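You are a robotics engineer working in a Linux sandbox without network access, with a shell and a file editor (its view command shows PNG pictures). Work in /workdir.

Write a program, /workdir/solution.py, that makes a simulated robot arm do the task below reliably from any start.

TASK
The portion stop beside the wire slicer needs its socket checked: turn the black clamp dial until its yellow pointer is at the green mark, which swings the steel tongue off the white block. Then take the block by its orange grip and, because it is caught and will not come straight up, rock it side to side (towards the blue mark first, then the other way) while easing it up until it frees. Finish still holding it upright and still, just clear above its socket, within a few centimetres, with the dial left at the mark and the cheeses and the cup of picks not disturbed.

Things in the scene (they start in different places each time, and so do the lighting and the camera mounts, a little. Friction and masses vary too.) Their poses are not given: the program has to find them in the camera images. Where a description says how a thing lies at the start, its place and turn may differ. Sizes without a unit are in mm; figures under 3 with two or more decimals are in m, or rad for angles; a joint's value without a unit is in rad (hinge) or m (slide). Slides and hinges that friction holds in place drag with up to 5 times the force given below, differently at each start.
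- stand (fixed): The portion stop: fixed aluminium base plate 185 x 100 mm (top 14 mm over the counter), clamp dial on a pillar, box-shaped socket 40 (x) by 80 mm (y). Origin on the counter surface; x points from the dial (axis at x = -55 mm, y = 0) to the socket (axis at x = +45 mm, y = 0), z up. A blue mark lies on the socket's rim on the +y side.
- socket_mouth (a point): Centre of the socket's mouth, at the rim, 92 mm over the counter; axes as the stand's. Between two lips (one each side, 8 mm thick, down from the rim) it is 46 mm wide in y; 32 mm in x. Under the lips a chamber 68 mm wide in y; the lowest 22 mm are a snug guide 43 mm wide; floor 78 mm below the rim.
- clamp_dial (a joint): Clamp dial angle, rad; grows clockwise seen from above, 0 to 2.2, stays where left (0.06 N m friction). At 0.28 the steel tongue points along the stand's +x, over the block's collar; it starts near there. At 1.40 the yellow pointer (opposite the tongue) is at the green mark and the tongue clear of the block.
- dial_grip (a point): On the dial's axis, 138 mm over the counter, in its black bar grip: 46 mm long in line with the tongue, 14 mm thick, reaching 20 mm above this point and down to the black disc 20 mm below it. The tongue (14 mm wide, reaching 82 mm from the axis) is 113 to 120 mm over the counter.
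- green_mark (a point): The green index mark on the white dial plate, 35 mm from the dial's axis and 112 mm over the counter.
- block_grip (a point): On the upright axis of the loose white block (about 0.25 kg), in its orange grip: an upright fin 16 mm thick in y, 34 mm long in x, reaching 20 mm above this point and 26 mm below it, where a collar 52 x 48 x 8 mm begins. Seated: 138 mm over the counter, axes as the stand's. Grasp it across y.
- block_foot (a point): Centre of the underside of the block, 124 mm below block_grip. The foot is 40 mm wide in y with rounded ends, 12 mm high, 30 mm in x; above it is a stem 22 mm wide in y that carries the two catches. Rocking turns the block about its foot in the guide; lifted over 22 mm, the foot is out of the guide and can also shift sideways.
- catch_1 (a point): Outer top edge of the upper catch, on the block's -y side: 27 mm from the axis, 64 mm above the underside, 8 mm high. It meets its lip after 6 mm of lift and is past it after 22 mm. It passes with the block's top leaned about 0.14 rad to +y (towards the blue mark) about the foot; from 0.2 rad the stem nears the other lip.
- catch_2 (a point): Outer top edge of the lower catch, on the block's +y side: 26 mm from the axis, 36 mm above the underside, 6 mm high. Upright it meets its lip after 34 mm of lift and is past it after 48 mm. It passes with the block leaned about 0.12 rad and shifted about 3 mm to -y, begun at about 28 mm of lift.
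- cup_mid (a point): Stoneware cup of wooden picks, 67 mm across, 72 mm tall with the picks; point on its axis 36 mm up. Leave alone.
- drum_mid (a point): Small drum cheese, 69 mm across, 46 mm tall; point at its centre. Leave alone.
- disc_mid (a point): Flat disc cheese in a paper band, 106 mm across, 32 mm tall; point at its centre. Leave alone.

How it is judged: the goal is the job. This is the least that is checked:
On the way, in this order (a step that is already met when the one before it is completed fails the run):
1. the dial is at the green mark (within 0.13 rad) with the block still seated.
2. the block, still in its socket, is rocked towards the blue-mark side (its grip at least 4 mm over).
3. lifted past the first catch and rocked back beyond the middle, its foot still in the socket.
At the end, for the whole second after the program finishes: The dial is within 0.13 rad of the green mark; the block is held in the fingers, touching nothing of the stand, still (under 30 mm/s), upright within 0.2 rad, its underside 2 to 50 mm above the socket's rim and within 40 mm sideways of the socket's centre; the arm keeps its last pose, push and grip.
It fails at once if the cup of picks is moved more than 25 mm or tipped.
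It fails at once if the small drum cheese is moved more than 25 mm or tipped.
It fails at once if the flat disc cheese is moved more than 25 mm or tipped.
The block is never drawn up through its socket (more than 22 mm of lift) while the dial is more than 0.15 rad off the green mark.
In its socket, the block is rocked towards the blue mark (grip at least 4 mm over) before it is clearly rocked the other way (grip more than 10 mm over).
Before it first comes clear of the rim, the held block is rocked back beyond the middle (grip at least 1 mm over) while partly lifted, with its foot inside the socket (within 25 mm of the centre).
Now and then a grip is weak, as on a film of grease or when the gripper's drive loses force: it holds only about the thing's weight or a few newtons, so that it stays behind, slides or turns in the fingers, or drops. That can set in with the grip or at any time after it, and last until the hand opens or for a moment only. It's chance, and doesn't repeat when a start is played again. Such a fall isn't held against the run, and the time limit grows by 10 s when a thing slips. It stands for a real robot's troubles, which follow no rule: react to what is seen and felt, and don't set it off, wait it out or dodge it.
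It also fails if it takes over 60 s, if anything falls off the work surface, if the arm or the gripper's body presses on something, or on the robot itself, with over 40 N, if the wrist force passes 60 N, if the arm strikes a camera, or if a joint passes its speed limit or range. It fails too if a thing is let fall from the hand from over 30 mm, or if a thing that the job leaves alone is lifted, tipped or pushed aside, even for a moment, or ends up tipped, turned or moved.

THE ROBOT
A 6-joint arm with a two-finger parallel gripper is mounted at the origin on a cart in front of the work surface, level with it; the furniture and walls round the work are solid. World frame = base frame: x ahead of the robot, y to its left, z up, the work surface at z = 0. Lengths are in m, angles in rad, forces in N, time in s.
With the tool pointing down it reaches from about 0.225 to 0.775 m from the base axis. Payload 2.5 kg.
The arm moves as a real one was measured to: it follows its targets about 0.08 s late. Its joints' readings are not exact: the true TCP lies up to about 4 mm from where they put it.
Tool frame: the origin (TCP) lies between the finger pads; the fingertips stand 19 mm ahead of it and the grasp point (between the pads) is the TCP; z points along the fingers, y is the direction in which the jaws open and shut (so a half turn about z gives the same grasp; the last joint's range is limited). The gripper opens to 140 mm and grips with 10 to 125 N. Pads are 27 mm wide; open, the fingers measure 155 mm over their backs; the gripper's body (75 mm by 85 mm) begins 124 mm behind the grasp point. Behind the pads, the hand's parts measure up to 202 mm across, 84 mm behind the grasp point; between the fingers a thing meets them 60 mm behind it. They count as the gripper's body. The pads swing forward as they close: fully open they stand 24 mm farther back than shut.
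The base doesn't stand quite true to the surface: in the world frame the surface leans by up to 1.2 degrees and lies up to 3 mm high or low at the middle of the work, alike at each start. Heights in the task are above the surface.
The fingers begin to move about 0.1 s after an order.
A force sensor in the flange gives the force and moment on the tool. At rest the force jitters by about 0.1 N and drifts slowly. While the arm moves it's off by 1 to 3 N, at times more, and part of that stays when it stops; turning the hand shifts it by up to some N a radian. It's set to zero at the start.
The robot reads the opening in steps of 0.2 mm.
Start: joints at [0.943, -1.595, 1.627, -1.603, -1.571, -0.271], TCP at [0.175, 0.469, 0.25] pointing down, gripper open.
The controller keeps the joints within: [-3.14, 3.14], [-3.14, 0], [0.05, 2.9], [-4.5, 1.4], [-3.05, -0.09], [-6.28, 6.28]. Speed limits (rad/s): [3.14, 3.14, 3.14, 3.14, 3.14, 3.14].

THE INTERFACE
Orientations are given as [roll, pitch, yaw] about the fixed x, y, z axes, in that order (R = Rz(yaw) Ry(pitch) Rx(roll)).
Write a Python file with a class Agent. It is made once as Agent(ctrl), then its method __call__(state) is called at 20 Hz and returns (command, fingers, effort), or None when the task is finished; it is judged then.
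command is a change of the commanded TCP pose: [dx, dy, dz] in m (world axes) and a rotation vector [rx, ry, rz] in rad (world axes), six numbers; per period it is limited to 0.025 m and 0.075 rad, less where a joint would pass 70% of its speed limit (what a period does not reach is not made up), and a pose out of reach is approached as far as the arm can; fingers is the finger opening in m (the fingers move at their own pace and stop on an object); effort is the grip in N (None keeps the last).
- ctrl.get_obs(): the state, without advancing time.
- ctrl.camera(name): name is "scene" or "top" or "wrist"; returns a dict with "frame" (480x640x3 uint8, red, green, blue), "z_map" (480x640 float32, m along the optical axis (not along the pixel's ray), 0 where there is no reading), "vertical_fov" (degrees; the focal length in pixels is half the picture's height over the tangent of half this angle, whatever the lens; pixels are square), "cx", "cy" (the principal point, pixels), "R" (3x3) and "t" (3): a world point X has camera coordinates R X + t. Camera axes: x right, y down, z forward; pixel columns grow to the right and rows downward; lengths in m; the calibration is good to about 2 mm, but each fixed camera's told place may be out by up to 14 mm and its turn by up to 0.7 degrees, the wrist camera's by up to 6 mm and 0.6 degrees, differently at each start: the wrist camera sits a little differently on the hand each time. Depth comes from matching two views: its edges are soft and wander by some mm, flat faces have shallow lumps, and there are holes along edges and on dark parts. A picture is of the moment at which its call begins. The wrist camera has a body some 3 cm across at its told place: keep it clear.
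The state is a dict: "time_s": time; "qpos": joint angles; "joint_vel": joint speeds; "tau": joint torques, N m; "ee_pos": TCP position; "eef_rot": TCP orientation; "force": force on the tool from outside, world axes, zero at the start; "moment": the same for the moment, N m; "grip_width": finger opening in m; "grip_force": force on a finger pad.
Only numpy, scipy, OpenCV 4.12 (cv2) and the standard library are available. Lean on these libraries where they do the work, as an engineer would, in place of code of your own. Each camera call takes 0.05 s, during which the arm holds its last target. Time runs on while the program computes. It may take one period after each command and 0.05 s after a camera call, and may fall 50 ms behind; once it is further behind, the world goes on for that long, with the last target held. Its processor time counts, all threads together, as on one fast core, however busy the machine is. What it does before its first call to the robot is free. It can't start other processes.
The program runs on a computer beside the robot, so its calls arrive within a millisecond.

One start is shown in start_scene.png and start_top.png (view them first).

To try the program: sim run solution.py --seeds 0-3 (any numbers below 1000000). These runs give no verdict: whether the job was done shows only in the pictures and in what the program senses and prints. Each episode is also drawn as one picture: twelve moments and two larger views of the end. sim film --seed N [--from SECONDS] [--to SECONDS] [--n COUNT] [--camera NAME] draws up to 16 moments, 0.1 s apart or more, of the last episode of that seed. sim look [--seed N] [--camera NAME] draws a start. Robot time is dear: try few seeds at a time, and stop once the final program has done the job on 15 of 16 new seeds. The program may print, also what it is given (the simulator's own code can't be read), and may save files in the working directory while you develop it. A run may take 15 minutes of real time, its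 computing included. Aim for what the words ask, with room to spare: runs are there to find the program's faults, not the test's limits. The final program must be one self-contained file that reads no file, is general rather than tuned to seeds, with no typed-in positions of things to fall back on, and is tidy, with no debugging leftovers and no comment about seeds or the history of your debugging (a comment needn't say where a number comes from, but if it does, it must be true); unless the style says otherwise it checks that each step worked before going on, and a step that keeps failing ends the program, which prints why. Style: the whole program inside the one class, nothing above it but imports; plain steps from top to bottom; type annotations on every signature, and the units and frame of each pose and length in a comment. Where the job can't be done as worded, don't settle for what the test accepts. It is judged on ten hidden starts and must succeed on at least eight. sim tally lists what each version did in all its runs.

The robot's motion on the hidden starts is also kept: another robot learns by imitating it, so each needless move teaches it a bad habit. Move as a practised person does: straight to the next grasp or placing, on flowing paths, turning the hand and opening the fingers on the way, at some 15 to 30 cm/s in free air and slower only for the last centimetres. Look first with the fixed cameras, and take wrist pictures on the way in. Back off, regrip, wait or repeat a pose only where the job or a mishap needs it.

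View /workdir/start_scene.png

View /workdir/start_top.png

```bash
cd /workdir; ls -la; sim --help; sim run --help; sim look --help; sim film --help; nproc; python3 -V
```

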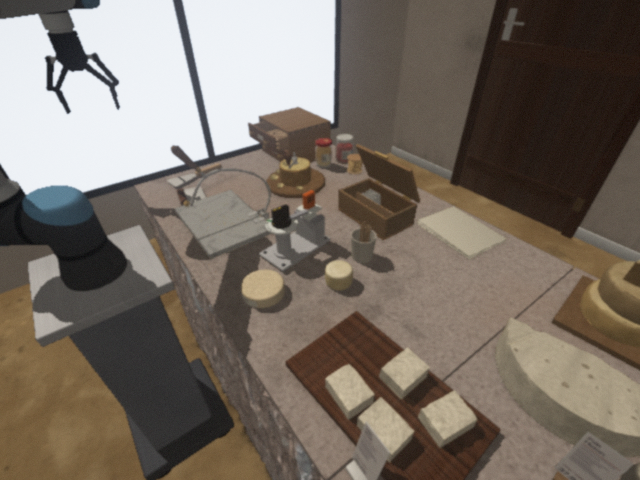

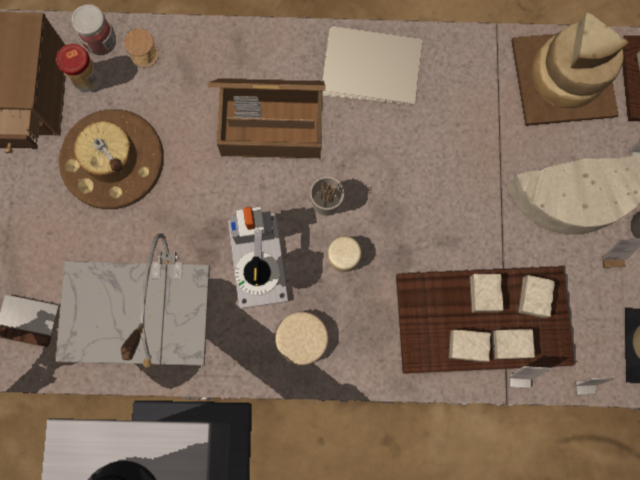

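```text
total 816
drwxr-xr-x  3 agent agent   4096 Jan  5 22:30 .
drwxr-xr-x 23 root  root    4096 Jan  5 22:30 ..
drwxr-xr-x  2 agent agent   4096 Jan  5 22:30 pics
-rw-r--r--  1 agent agent 461788 Jan  1  1970 start_scene.png
-rw-r--r--  1 agent agent 356758 Jan  1  1970 start_top.png
usage: sim [-h] {run,look,film,tally} ...

positional arguments:
  {run,look,film,tally}

options:
  -h, --help            show this help message and exit
usage: sim run [-h] [--seeds SEEDS] [--film] program

positional arguments:
  program

options:
  -h, --help     show this help message and exit
  --seeds SEEDS
  --film
usage: sim look [-h] [--seed SEED] [--camera CAMERA]

options:
  -h, --help       show this help message and exit
  --seed SEED
  --camera CAMERA
usage: sim film [-h] [--seed SEED] [--from START] [--to STOP] [--n N]
                [--camera CAMERA]

options:
  -h, --help       show this help message and exit
  --seed SEED
  --from START
  --to STOP
  --n N
  --camera CAMERA
4
Python 3.13.15
```

```bash
cd /workdir; mkdir -p dev data; cat > dev/dump.py <<'E'
import numpy as np, pickle, os, time
class Agent:
    def __init__(s, ctrl):
        s.c=ctrl
    def __call__(s, st):
        d={n:s.c.camera(n) for n in ("scene","top","wrist")}
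        d['st']=st
        n=len([f for f in os.listdir('/workdir/data') if f.startswith('start')])
        pickle.dump(d,open('/workdir/data/start_%d_%d.pkl'%(n,os.getpid()),'wb'))
        print(n,st)
        for k in ("scene","top","wrist"):
            c=d[k]; print(k,c['vertical_fov'],c['cx'],c['cy'],-np.array(c['R']).T@c['t'],np.round(c['R'],3).tolist())
        return None
E
sim run dev/dump.py --seeds 0-5; ls data pics
```

```text
seed 0: ran (1.45 s)
  peaks (forces smoothed over 0.04 s; joint_speed as a share of its limit): {'wrist_N': 0.03, 'joint_speed': 0.0}
  printed:
    2 {'time_s': 0.0, 'qpos': array([ 0.942696, -1.5945  ,  1.6272  , -1.6035  , -1.5708  , -0.271308]), 'joint_vel': array([ 1.18446536e-03, -6.21204113e-04, -2.10018400e-03, -6.25566618e-04,
           -1.67823860e-03,  5.68332293e-05]), 'tau': array([-1.41621348e-01, -2.18976447e+01, -2.37420559e+01, -2.72956906e+00,
            8.81633516e-03,  2.12589688e-02]), 'ee_pos': array([0.1746375 , 0.4685191 , 0.25019886]), 'eef_rot': array([ 3.14158813e+00, -2.55445470e-06,  1.21400400e+00]), 'force': array([0., 0., 0.]), 'moment': array([-4.76335004e-05, -6.70218568e-04,  4.05422182e-04]), 'grip_force': 0.0, 'grip_width': 0.14007}
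    scene 69.70280371016662 316.85838886331277 245.79008094921025 [ 0.10241919 -0.91459081  0.62665934] [[0.836, -0.548, -0.03], [-0.359, -0.505, -0.785], [0.415, 0.667, -0.619]]
    top 37.94913556721308 314.2516614646822 252.90466997218695 [ 0.25966088 -0.30315406  1.4016154 ] [[-0.003, -1.0, 0.016], [-0.986, 0.0, -0.168], [0.168, -0.017, -0.986]]
    wrist 50.79238025576353 317.97848153085795 239.33651803548887 [0.22420743 0.5361125  0.4559588 ] [[0.937, -0.35, 0.001], [-0.34, -0.91, 0.239], [-0.083, -0.224, -0.971]]
seed 1: ran (1.45 s)
  peaks (forces smoothed over 0.04 s; joint_speed as a share of its limit): {'wrist_N': 0.03, 'joint_speed': 0.0}
  printed:
    3 {'time_s': 0.0, 'qpos': array([ 0.942696, -1.5945  ,  1.6272  , -1.6035  , -1.5708  , -0.271296]), 'joint_vel': array([-0.00032843,  0.00044528, -0.00177751,  0.00019391,  0.00253167,
            0.00196576]), 'tau': array([ -0.1301215 , -21.96718428, -23.71580924,  -2.72169363,
             0.06741701,   0.04943046]), 'ee_pos': array([0.1746375 , 0.4685191 , 0.25019886]), 'eef_rot': array([ 3.14158813e+00, -2.55450898e-06,  1.21399200e+00]), 'force': array([0., 0., 0.]), 'moment': array([0.00776821, 0.00517851, 0.00292715]), 'grip_force': 0.0, 'grip_width': 0.14007}
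    scene 69.70280371016662 316.85838886331277 245.79008094921025 [ 0.12201681 -0.89394592  0.62123268] [[0.837, -0.547, -0.001], [-0.337, -0.514, -0.789], [0.431, 0.661, -0.615]]
    top 37.94913556721308 314.2516614646822 252.90466997218695 [ 0.24947195 -0.31098303  1.39096086] [[-0.019, -1.0, 0.013], [-0.989, 0.017, -0.144], [0.144, -0.016, -0.989]]
    wrist 50.79238025576353 317.97848153085795 239.33651803548887 [0.22421225 0.53611015 0.45595502] [[0.937, -0.35, 0.001], [-0.34, -0.91, 0.239], [-0.083, -0.224, -0.971]]
seed 2: ran (1.45 s)
  peaks (forces smoothed over 0.04 s; joint_speed as a share of its limit): {'wrist_N': 0.03, 'joint_speed': 0.0}
  printed:
    0 {'time_s': 0.0, 'qpos': array([ 0.942708, -1.5945  ,  1.6272  , -1.6035  , -1.5708  , -0.271296]), 'joint_vel': array([-0.00060125, -0.00092065,  0.00148194,  0.00107432,  0.0014716 ,
           -0.00155184]), 'tau': array([-1.41430841e-01, -2.20139295e+01, -2.37441283e+01, -2.73062624e+00,
            1.36282371e-02, -3.81529093e-02]), 'ee_pos': array([0.17463188, 0.4685212 , 0.25019886]), 'eef_rot': array([ 3.14158813e+00, -2.55450898e-06,  1.21400400e+00]), 'force': array([0., 0., 0.]), 'moment': array([-0.00011925,  0.00112855,  0.00085103]), 'grip_force': 0.0, 'grip_width': 0.14007}
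    scene 69.70280371016662 316.85838886331277 245.79008094921025 [ 0.09519487 -0.90843553  0.62727689] [[0.842, -0.539, 0.003], [-0.334, -0.526, -0.782], [0.423, 0.658, -0.624]]
    top 37.94913556721308 314.2516614646822 252.90466997218695 [ 0.24300732 -0.32177512  1.42897439] [[-0.03, -1.0, 0.005], [-0.985, 0.029, -0.167], [0.167, -0.01, -0.986]]
    wrist 50.79238025576353 317.97848153085795 239.33651803548887 [0.22421607 0.53611688 0.45594841] [[0.937, -0.35, 0.001], [-0.34, -0.91, 0.239], [-0.083, -0.224, -0.971]]
seed 3: ran (1.45 s)
  peaks (forces smoothed over 0.04 s; joint_speed as a share of its limit): {'wrist_N': 0.03, 'joint_speed': 0.0}
  printed:
    1 {'time_s': 0.0, 'qpos': array([ 0.942708, -1.5945  ,  1.6272  , -1.6035  , -1.570788, -0.271296]), 'joint_vel': array([-0.00096154,  0.00115272,  0.00033013,  0.00150981, -0.00028623,
           -0.00103808]), 'tau': array([-1.85815584e-01, -2.20924662e+01, -2.37560754e+01, -2.67113127e+00,
            3.86527504e-02, -7.55813403e-03]), 'ee_pos': array([0.17462872, 0.46852349, 0.25019886]), 'eef_rot': array([-3.14158562e+00, -5.77027209e-06,  1.21400400e+00]), 'force': array([0., 0., 0.]), 'moment': array([-0.00611548,  0.00095785,  0.00466199]), 'grip_force': 0.0, 'grip_width': 0.14007}
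    scene 69.70280371016662 316.85838886331277 245.79008094921025 [ 0.10738198 -0.89488339  0.63184058] [[0.862, -0.505, 0.026], [-0.295, -0.544, -0.786], [0.411, 0.67, -0.618]]
    top 37.94913556721308 314.2516614646822 252.90466997218695 [ 0.25728173 -0.32180362  1.42210891] [[-0.012, -1.0, 0.015], [-0.988, 0.01, -0.151], [0.151, -0.016, -0.988]]
    wrist 50.79238025576353 317.97848153085795 239.33651803548887 [0.22420927 0.53611295 0.4559568 ] [[0.937, -0.35, 0.001], [-0.34, -0.91, 0.239], [-0.083, -0.224, -0.971]]
seed 4: ran (1.45 s)
  peaks (forces smoothed over 0.04 s; joint_speed as a share of its limit): {'wrist_N': 0.03, 'joint_speed': 0.0}
  printed:
    5 {'time_s': 0.0, 'qpos': array([ 0.942696, -1.5945  ,  1.6272  , -1.6035  , -1.5708  , -0.271296]), 'joint_vel': array([-0.00014865,  0.00057768, -0.00053158, -0.00069159, -0.0008638 ,
            0.00057724]), 'tau': array([ -0.15067916, -22.05507545, -23.75631289,  -2.70959637,
            -0.03379758,  -0.02897273]), 'ee_pos': array([0.1746375 , 0.4685191 , 0.25019886]), 'eef_rot': array([ 3.14158813e+00, -2.55450898e-06,  1.21399200e+00]), 'force': array([0., 0., 0.]), 'moment': array([ 0.00108484, -0.00202901,  0.00949477]), 'grip_force': 0.0, 'grip_width': 0.14007}
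    scene 69.70280371016662 316.85838886331277 245.79008094921025 [ 0.1131357  -0.88623001  0.64999426] [[0.839, -0.544, 0.003], [-0.352, -0.546, -0.76], [0.415, 0.637, -0.65]]
    top 37.94913556721308 314.2516614646822 252.90466997218695 [ 0.25325711 -0.31403926  1.3840812 ] [[-0.038, -0.999, 0.017], [-0.985, 0.034, -0.17], [0.169, -0.023, -0.985]]
    wrist 50.79238025576353 317.97848153085795 239.33651803548887 [0.22421338 0.53610735 0.45595504] [[0.937, -0.35, 0.001], [-0.34, -0.91, 0.239], [-0.083, -0.224, -0.971]]
seed 5: ran (1.45 s)
  peaks (forces smoothed over 0.04 s; joint_speed as a share of its limit): {'wrist_N': 0.03, 'joint_speed': 0.0}
  printed:
    4 {'time_s': 0.0, 'qpos': array([ 0.942708, -1.5945  ,  1.6272  , -1.6035  , -1.5708  , -0.271308]), 'joint_vel': array([ 6.84934382e-04,  2.36854220e-03, -9.75892083e-04, -1.66769594e-03,
            8.20233158e-04,  2.24350228e-05]), 'tau': array([ -0.14543368, -22.15226923, -23.80942897,  -2.68515417,
            -0.04803069,   0.02473573]), 'ee_pos': array([0.17463188, 0.4685212 , 0.25019886]), 'eef_rot': array([ 3.14158813e+00, -2.55445470e-06,  1.21401600e+00]), 'force': array([0., 0., 0.]), 'moment': array([-0.00913768, -0.00321382, -0.00077957]), 'grip_force': 0.0, 'grip_width': 0.14007}
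    scene 69.70280371016662 316.85838886331277 245.79008094921025 [ 0.11312408 -0.88190841  0.62404569] [[0.826, -0.564, -0.009], [-0.346, -0.494, -0.797], [0.445, 0.662, -0.603]]
    top 37.94913556721308 314.2516614646822 252.90466997218695 [ 0.23040374 -0.31482643  1.41660663] [[-0.025, -1.0, 0.016], [-0.984, 0.022, -0.177], [0.177, -0.02, -0.984]]
    wrist 50.79238025576353 317.97848153085795 239.33651803548887 [0.22421276 0.53611842 0.45595105] [[0.937, -0.35, 0.001], [-0.34, -0.91, 0.239], [-0.083, -0.224, -0.971]]
6 run
data:
start_0_864.pkl
start_1_862.pkl
start_2_861.pkl
start_3_863.pkl
start_4_900.pkl
start_5_897.pkl

pics:
```

```bash
cd /workdir; cd data; mv start_2_* s0.pkl; mv start_3_* s1.pkl; mv start_0_* s2.pkl; mv start_1_* s3.pkl; mv start_5_* s4.pkl; mv start_4_* s5.pkl; cd ..; python3 -c "
import pickle,cv2,numpy as np
D=[pickle.load(open(f'data/s{i}.pkl','rb')) for i in range(6)]
for c in ('top','scene'):
    im=[d[c]['frame'][...,::-1] for d in D]
    cv2.imwrite(f'data/{c}.png',np.vstack([np.hstack(im[:3]),np.hstack(im[3:])]))
cv2.imwrite('data/w.png',D[0]['wrist']['frame'][...,::-1])
"; python3 -c "import matplotlib; print('mpl')"
```

View /workdir/data/top.png

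View /workdir/data/scene.png

View /workdir/data/w.png

```text
Traceback (most recent call last):
  File "<string>", line 1, in <module>
    import matplotlib; print('mpl')
    ^^^^^^^^^^^^^^^^^
ModuleNotFoundError: No module named 'matplotlib'
```

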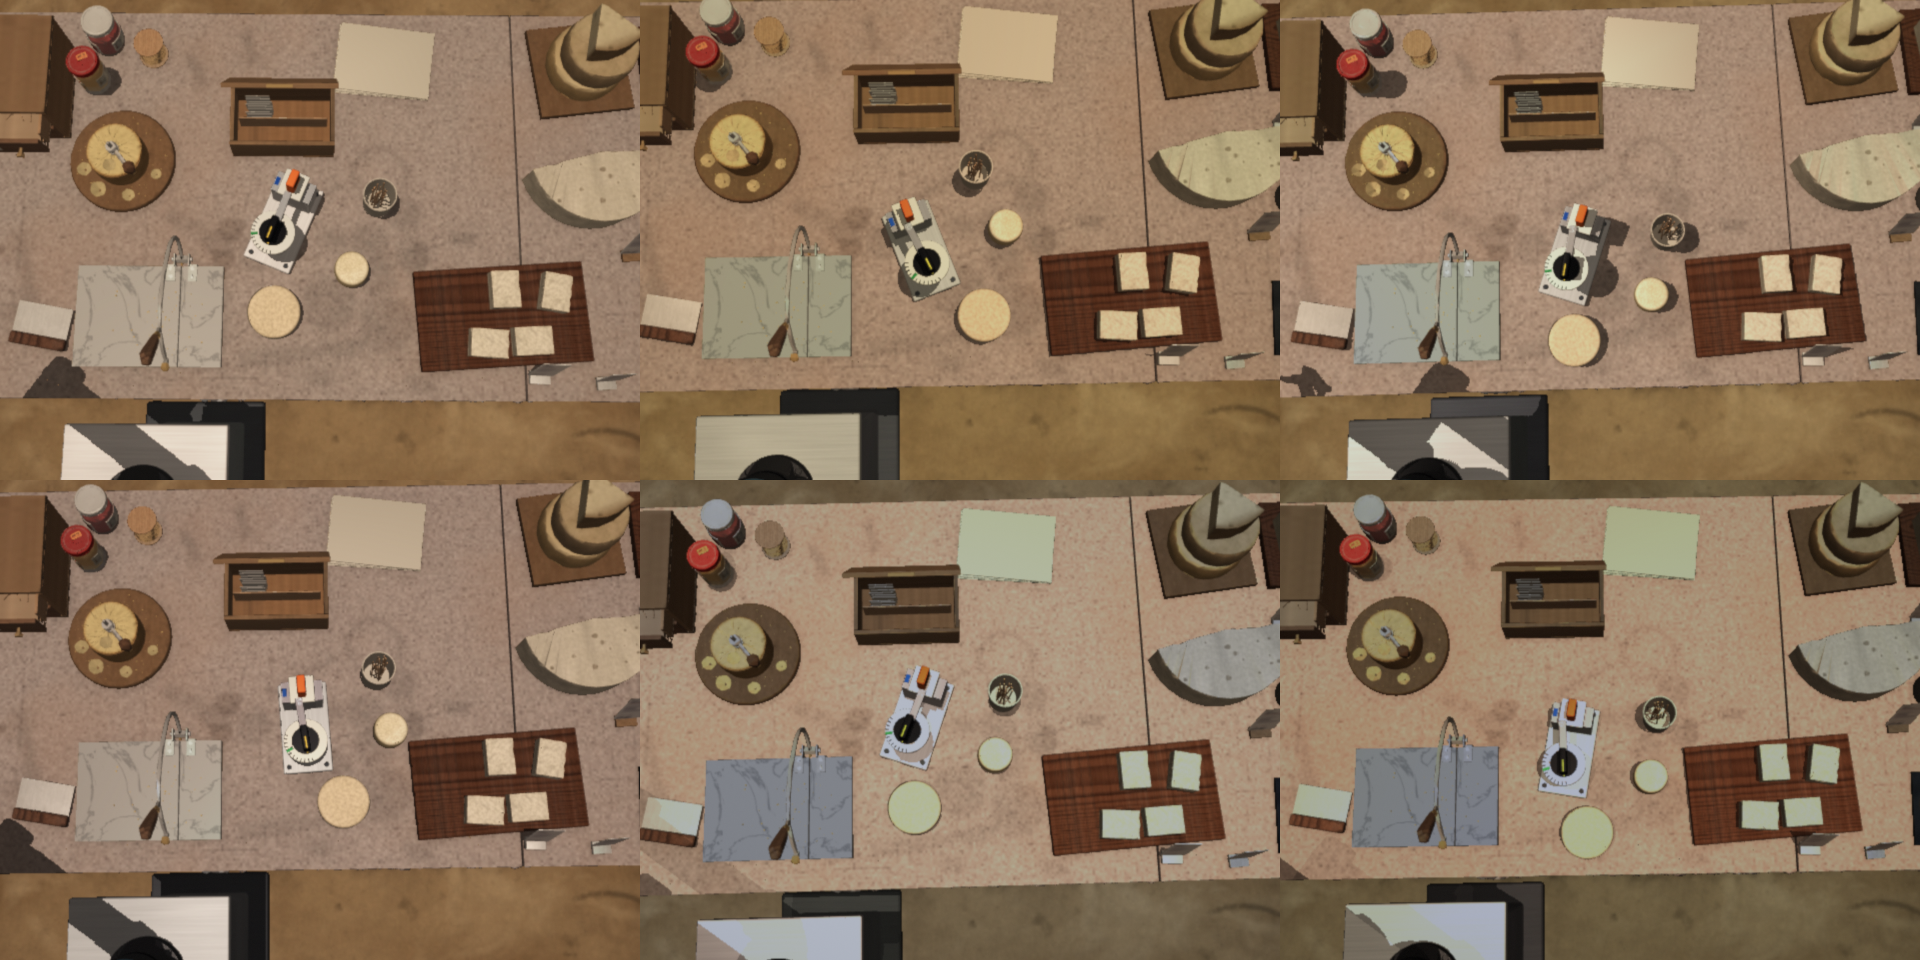

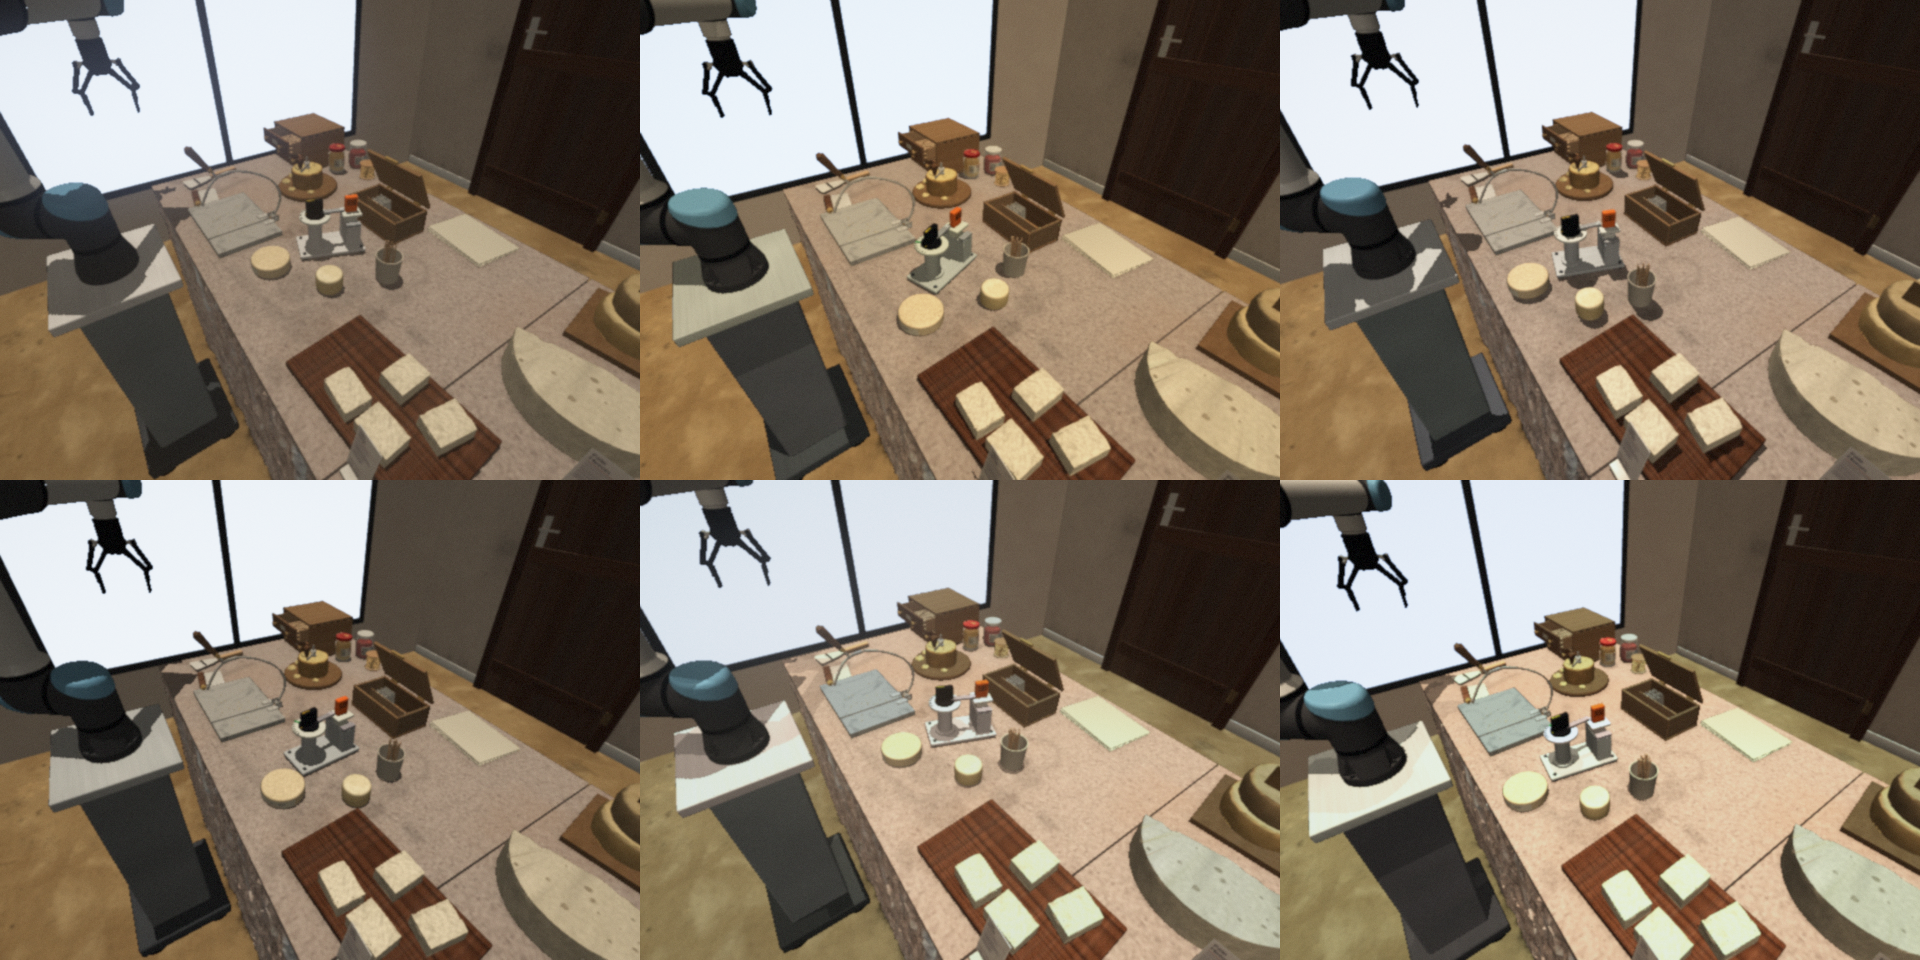

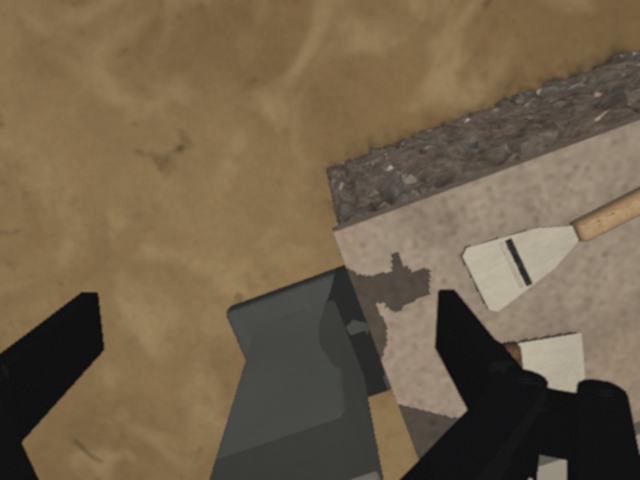

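```bash
cd /workdir; cat > dev/u.py <<'E'
import pickle,cv2,numpy as np
from scipy.spatial.transform import Rotation as Ro
np.set_printoptions(precision=4,suppress=True,linewidth=180)
def cloud(c):
    f=240/np.tan(np.radians(c['vertical_fov'])/2)
    v,u=np.mgrid[:480,:640]; z=c['z_map']
    P=np.stack([(u-c['cx'])/f*z,(v-c['cy'])/f*z,z],-1)
    W=(P-c['t'])@np.array(c['R']); W[z==0]=np.nan
    return W
def hm(z,a,b):
    im=cv2.applyColorMap(np.clip((np.nan_to_num(z)-a)/(b-a)*255,0,255).astype(np.uint8),cv2.COLORMAP_TURBO); im[np.isnan(z)]=0
    return im
def L(p): return pickle.load(open(p,'rb'))
E
cd dev; python3 -c "
from u import *
D=[L(f'../data/s{i}.pkl') for i in range(6)]
ce=[(283,220),(280,248),(293,252),(305,243),(277,236),(289,266)]
A=[];B=[]
for d,(u,v) in zip(D,ce):
    c=d['top'];W=cloud(c);s=np.s_[v-60:v+60,u-50:u+50]
    A.append(cv2.resize(c['frame'][s][...,::-1],None,fx=3.2,fy=3.2,interpolation=cv2.INTER_CUBIC));B.append(cv2.resize(hm(W[s][...,2],0,.18),None,fx=3.2,fy=3.2,interpolation=0))
    print(W[v,u])
W=cloud(D[0]['top']);W2=cloud(D[0]['scene'])
print(np.nanmax(W[230:380,120:200,2]), np.nanmax(W2[140:200,180:290,2]))
cv2.imwrite('../data/z.png',np.vstack([np.hstack(A),np.hstack(B),np.hstack([hm(W[...,2],-.02,.25),hm(W2[...,2],-.02,.25),hm(cloud(D[0]['wrist'])[...,2],-.02,.4)])]))
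st=D[0]['st'];R=Ro.from_euler('xyz',st['eef_rot']).as_matrix();c=D[0]['wrist']
print(R.T@(-c['R'].T@c['t']-st['ee_pos']));print(c['R']@R)
"
```

View /workdir/data/z.png

```text
[ 0.5414 -0.2662  0.1144]
[ 0.4423 -0.2691  0.1359]
[ 0.4673 -0.2947  0.1227]
[ 0.4749 -0.3259  0.122 ]
[ 0.5094 -0.2758  0.0965]
[ 0.4429 -0.2923  0.0969]
0.30222238625233516 0.30462519037672126
[ 0.0807  0.0228 -0.2058]
[[-0.0008  1.     -0.0007]
 [-0.971  -0.001  -0.239 ]
 [-0.239   0.0004  0.971 ]]
```

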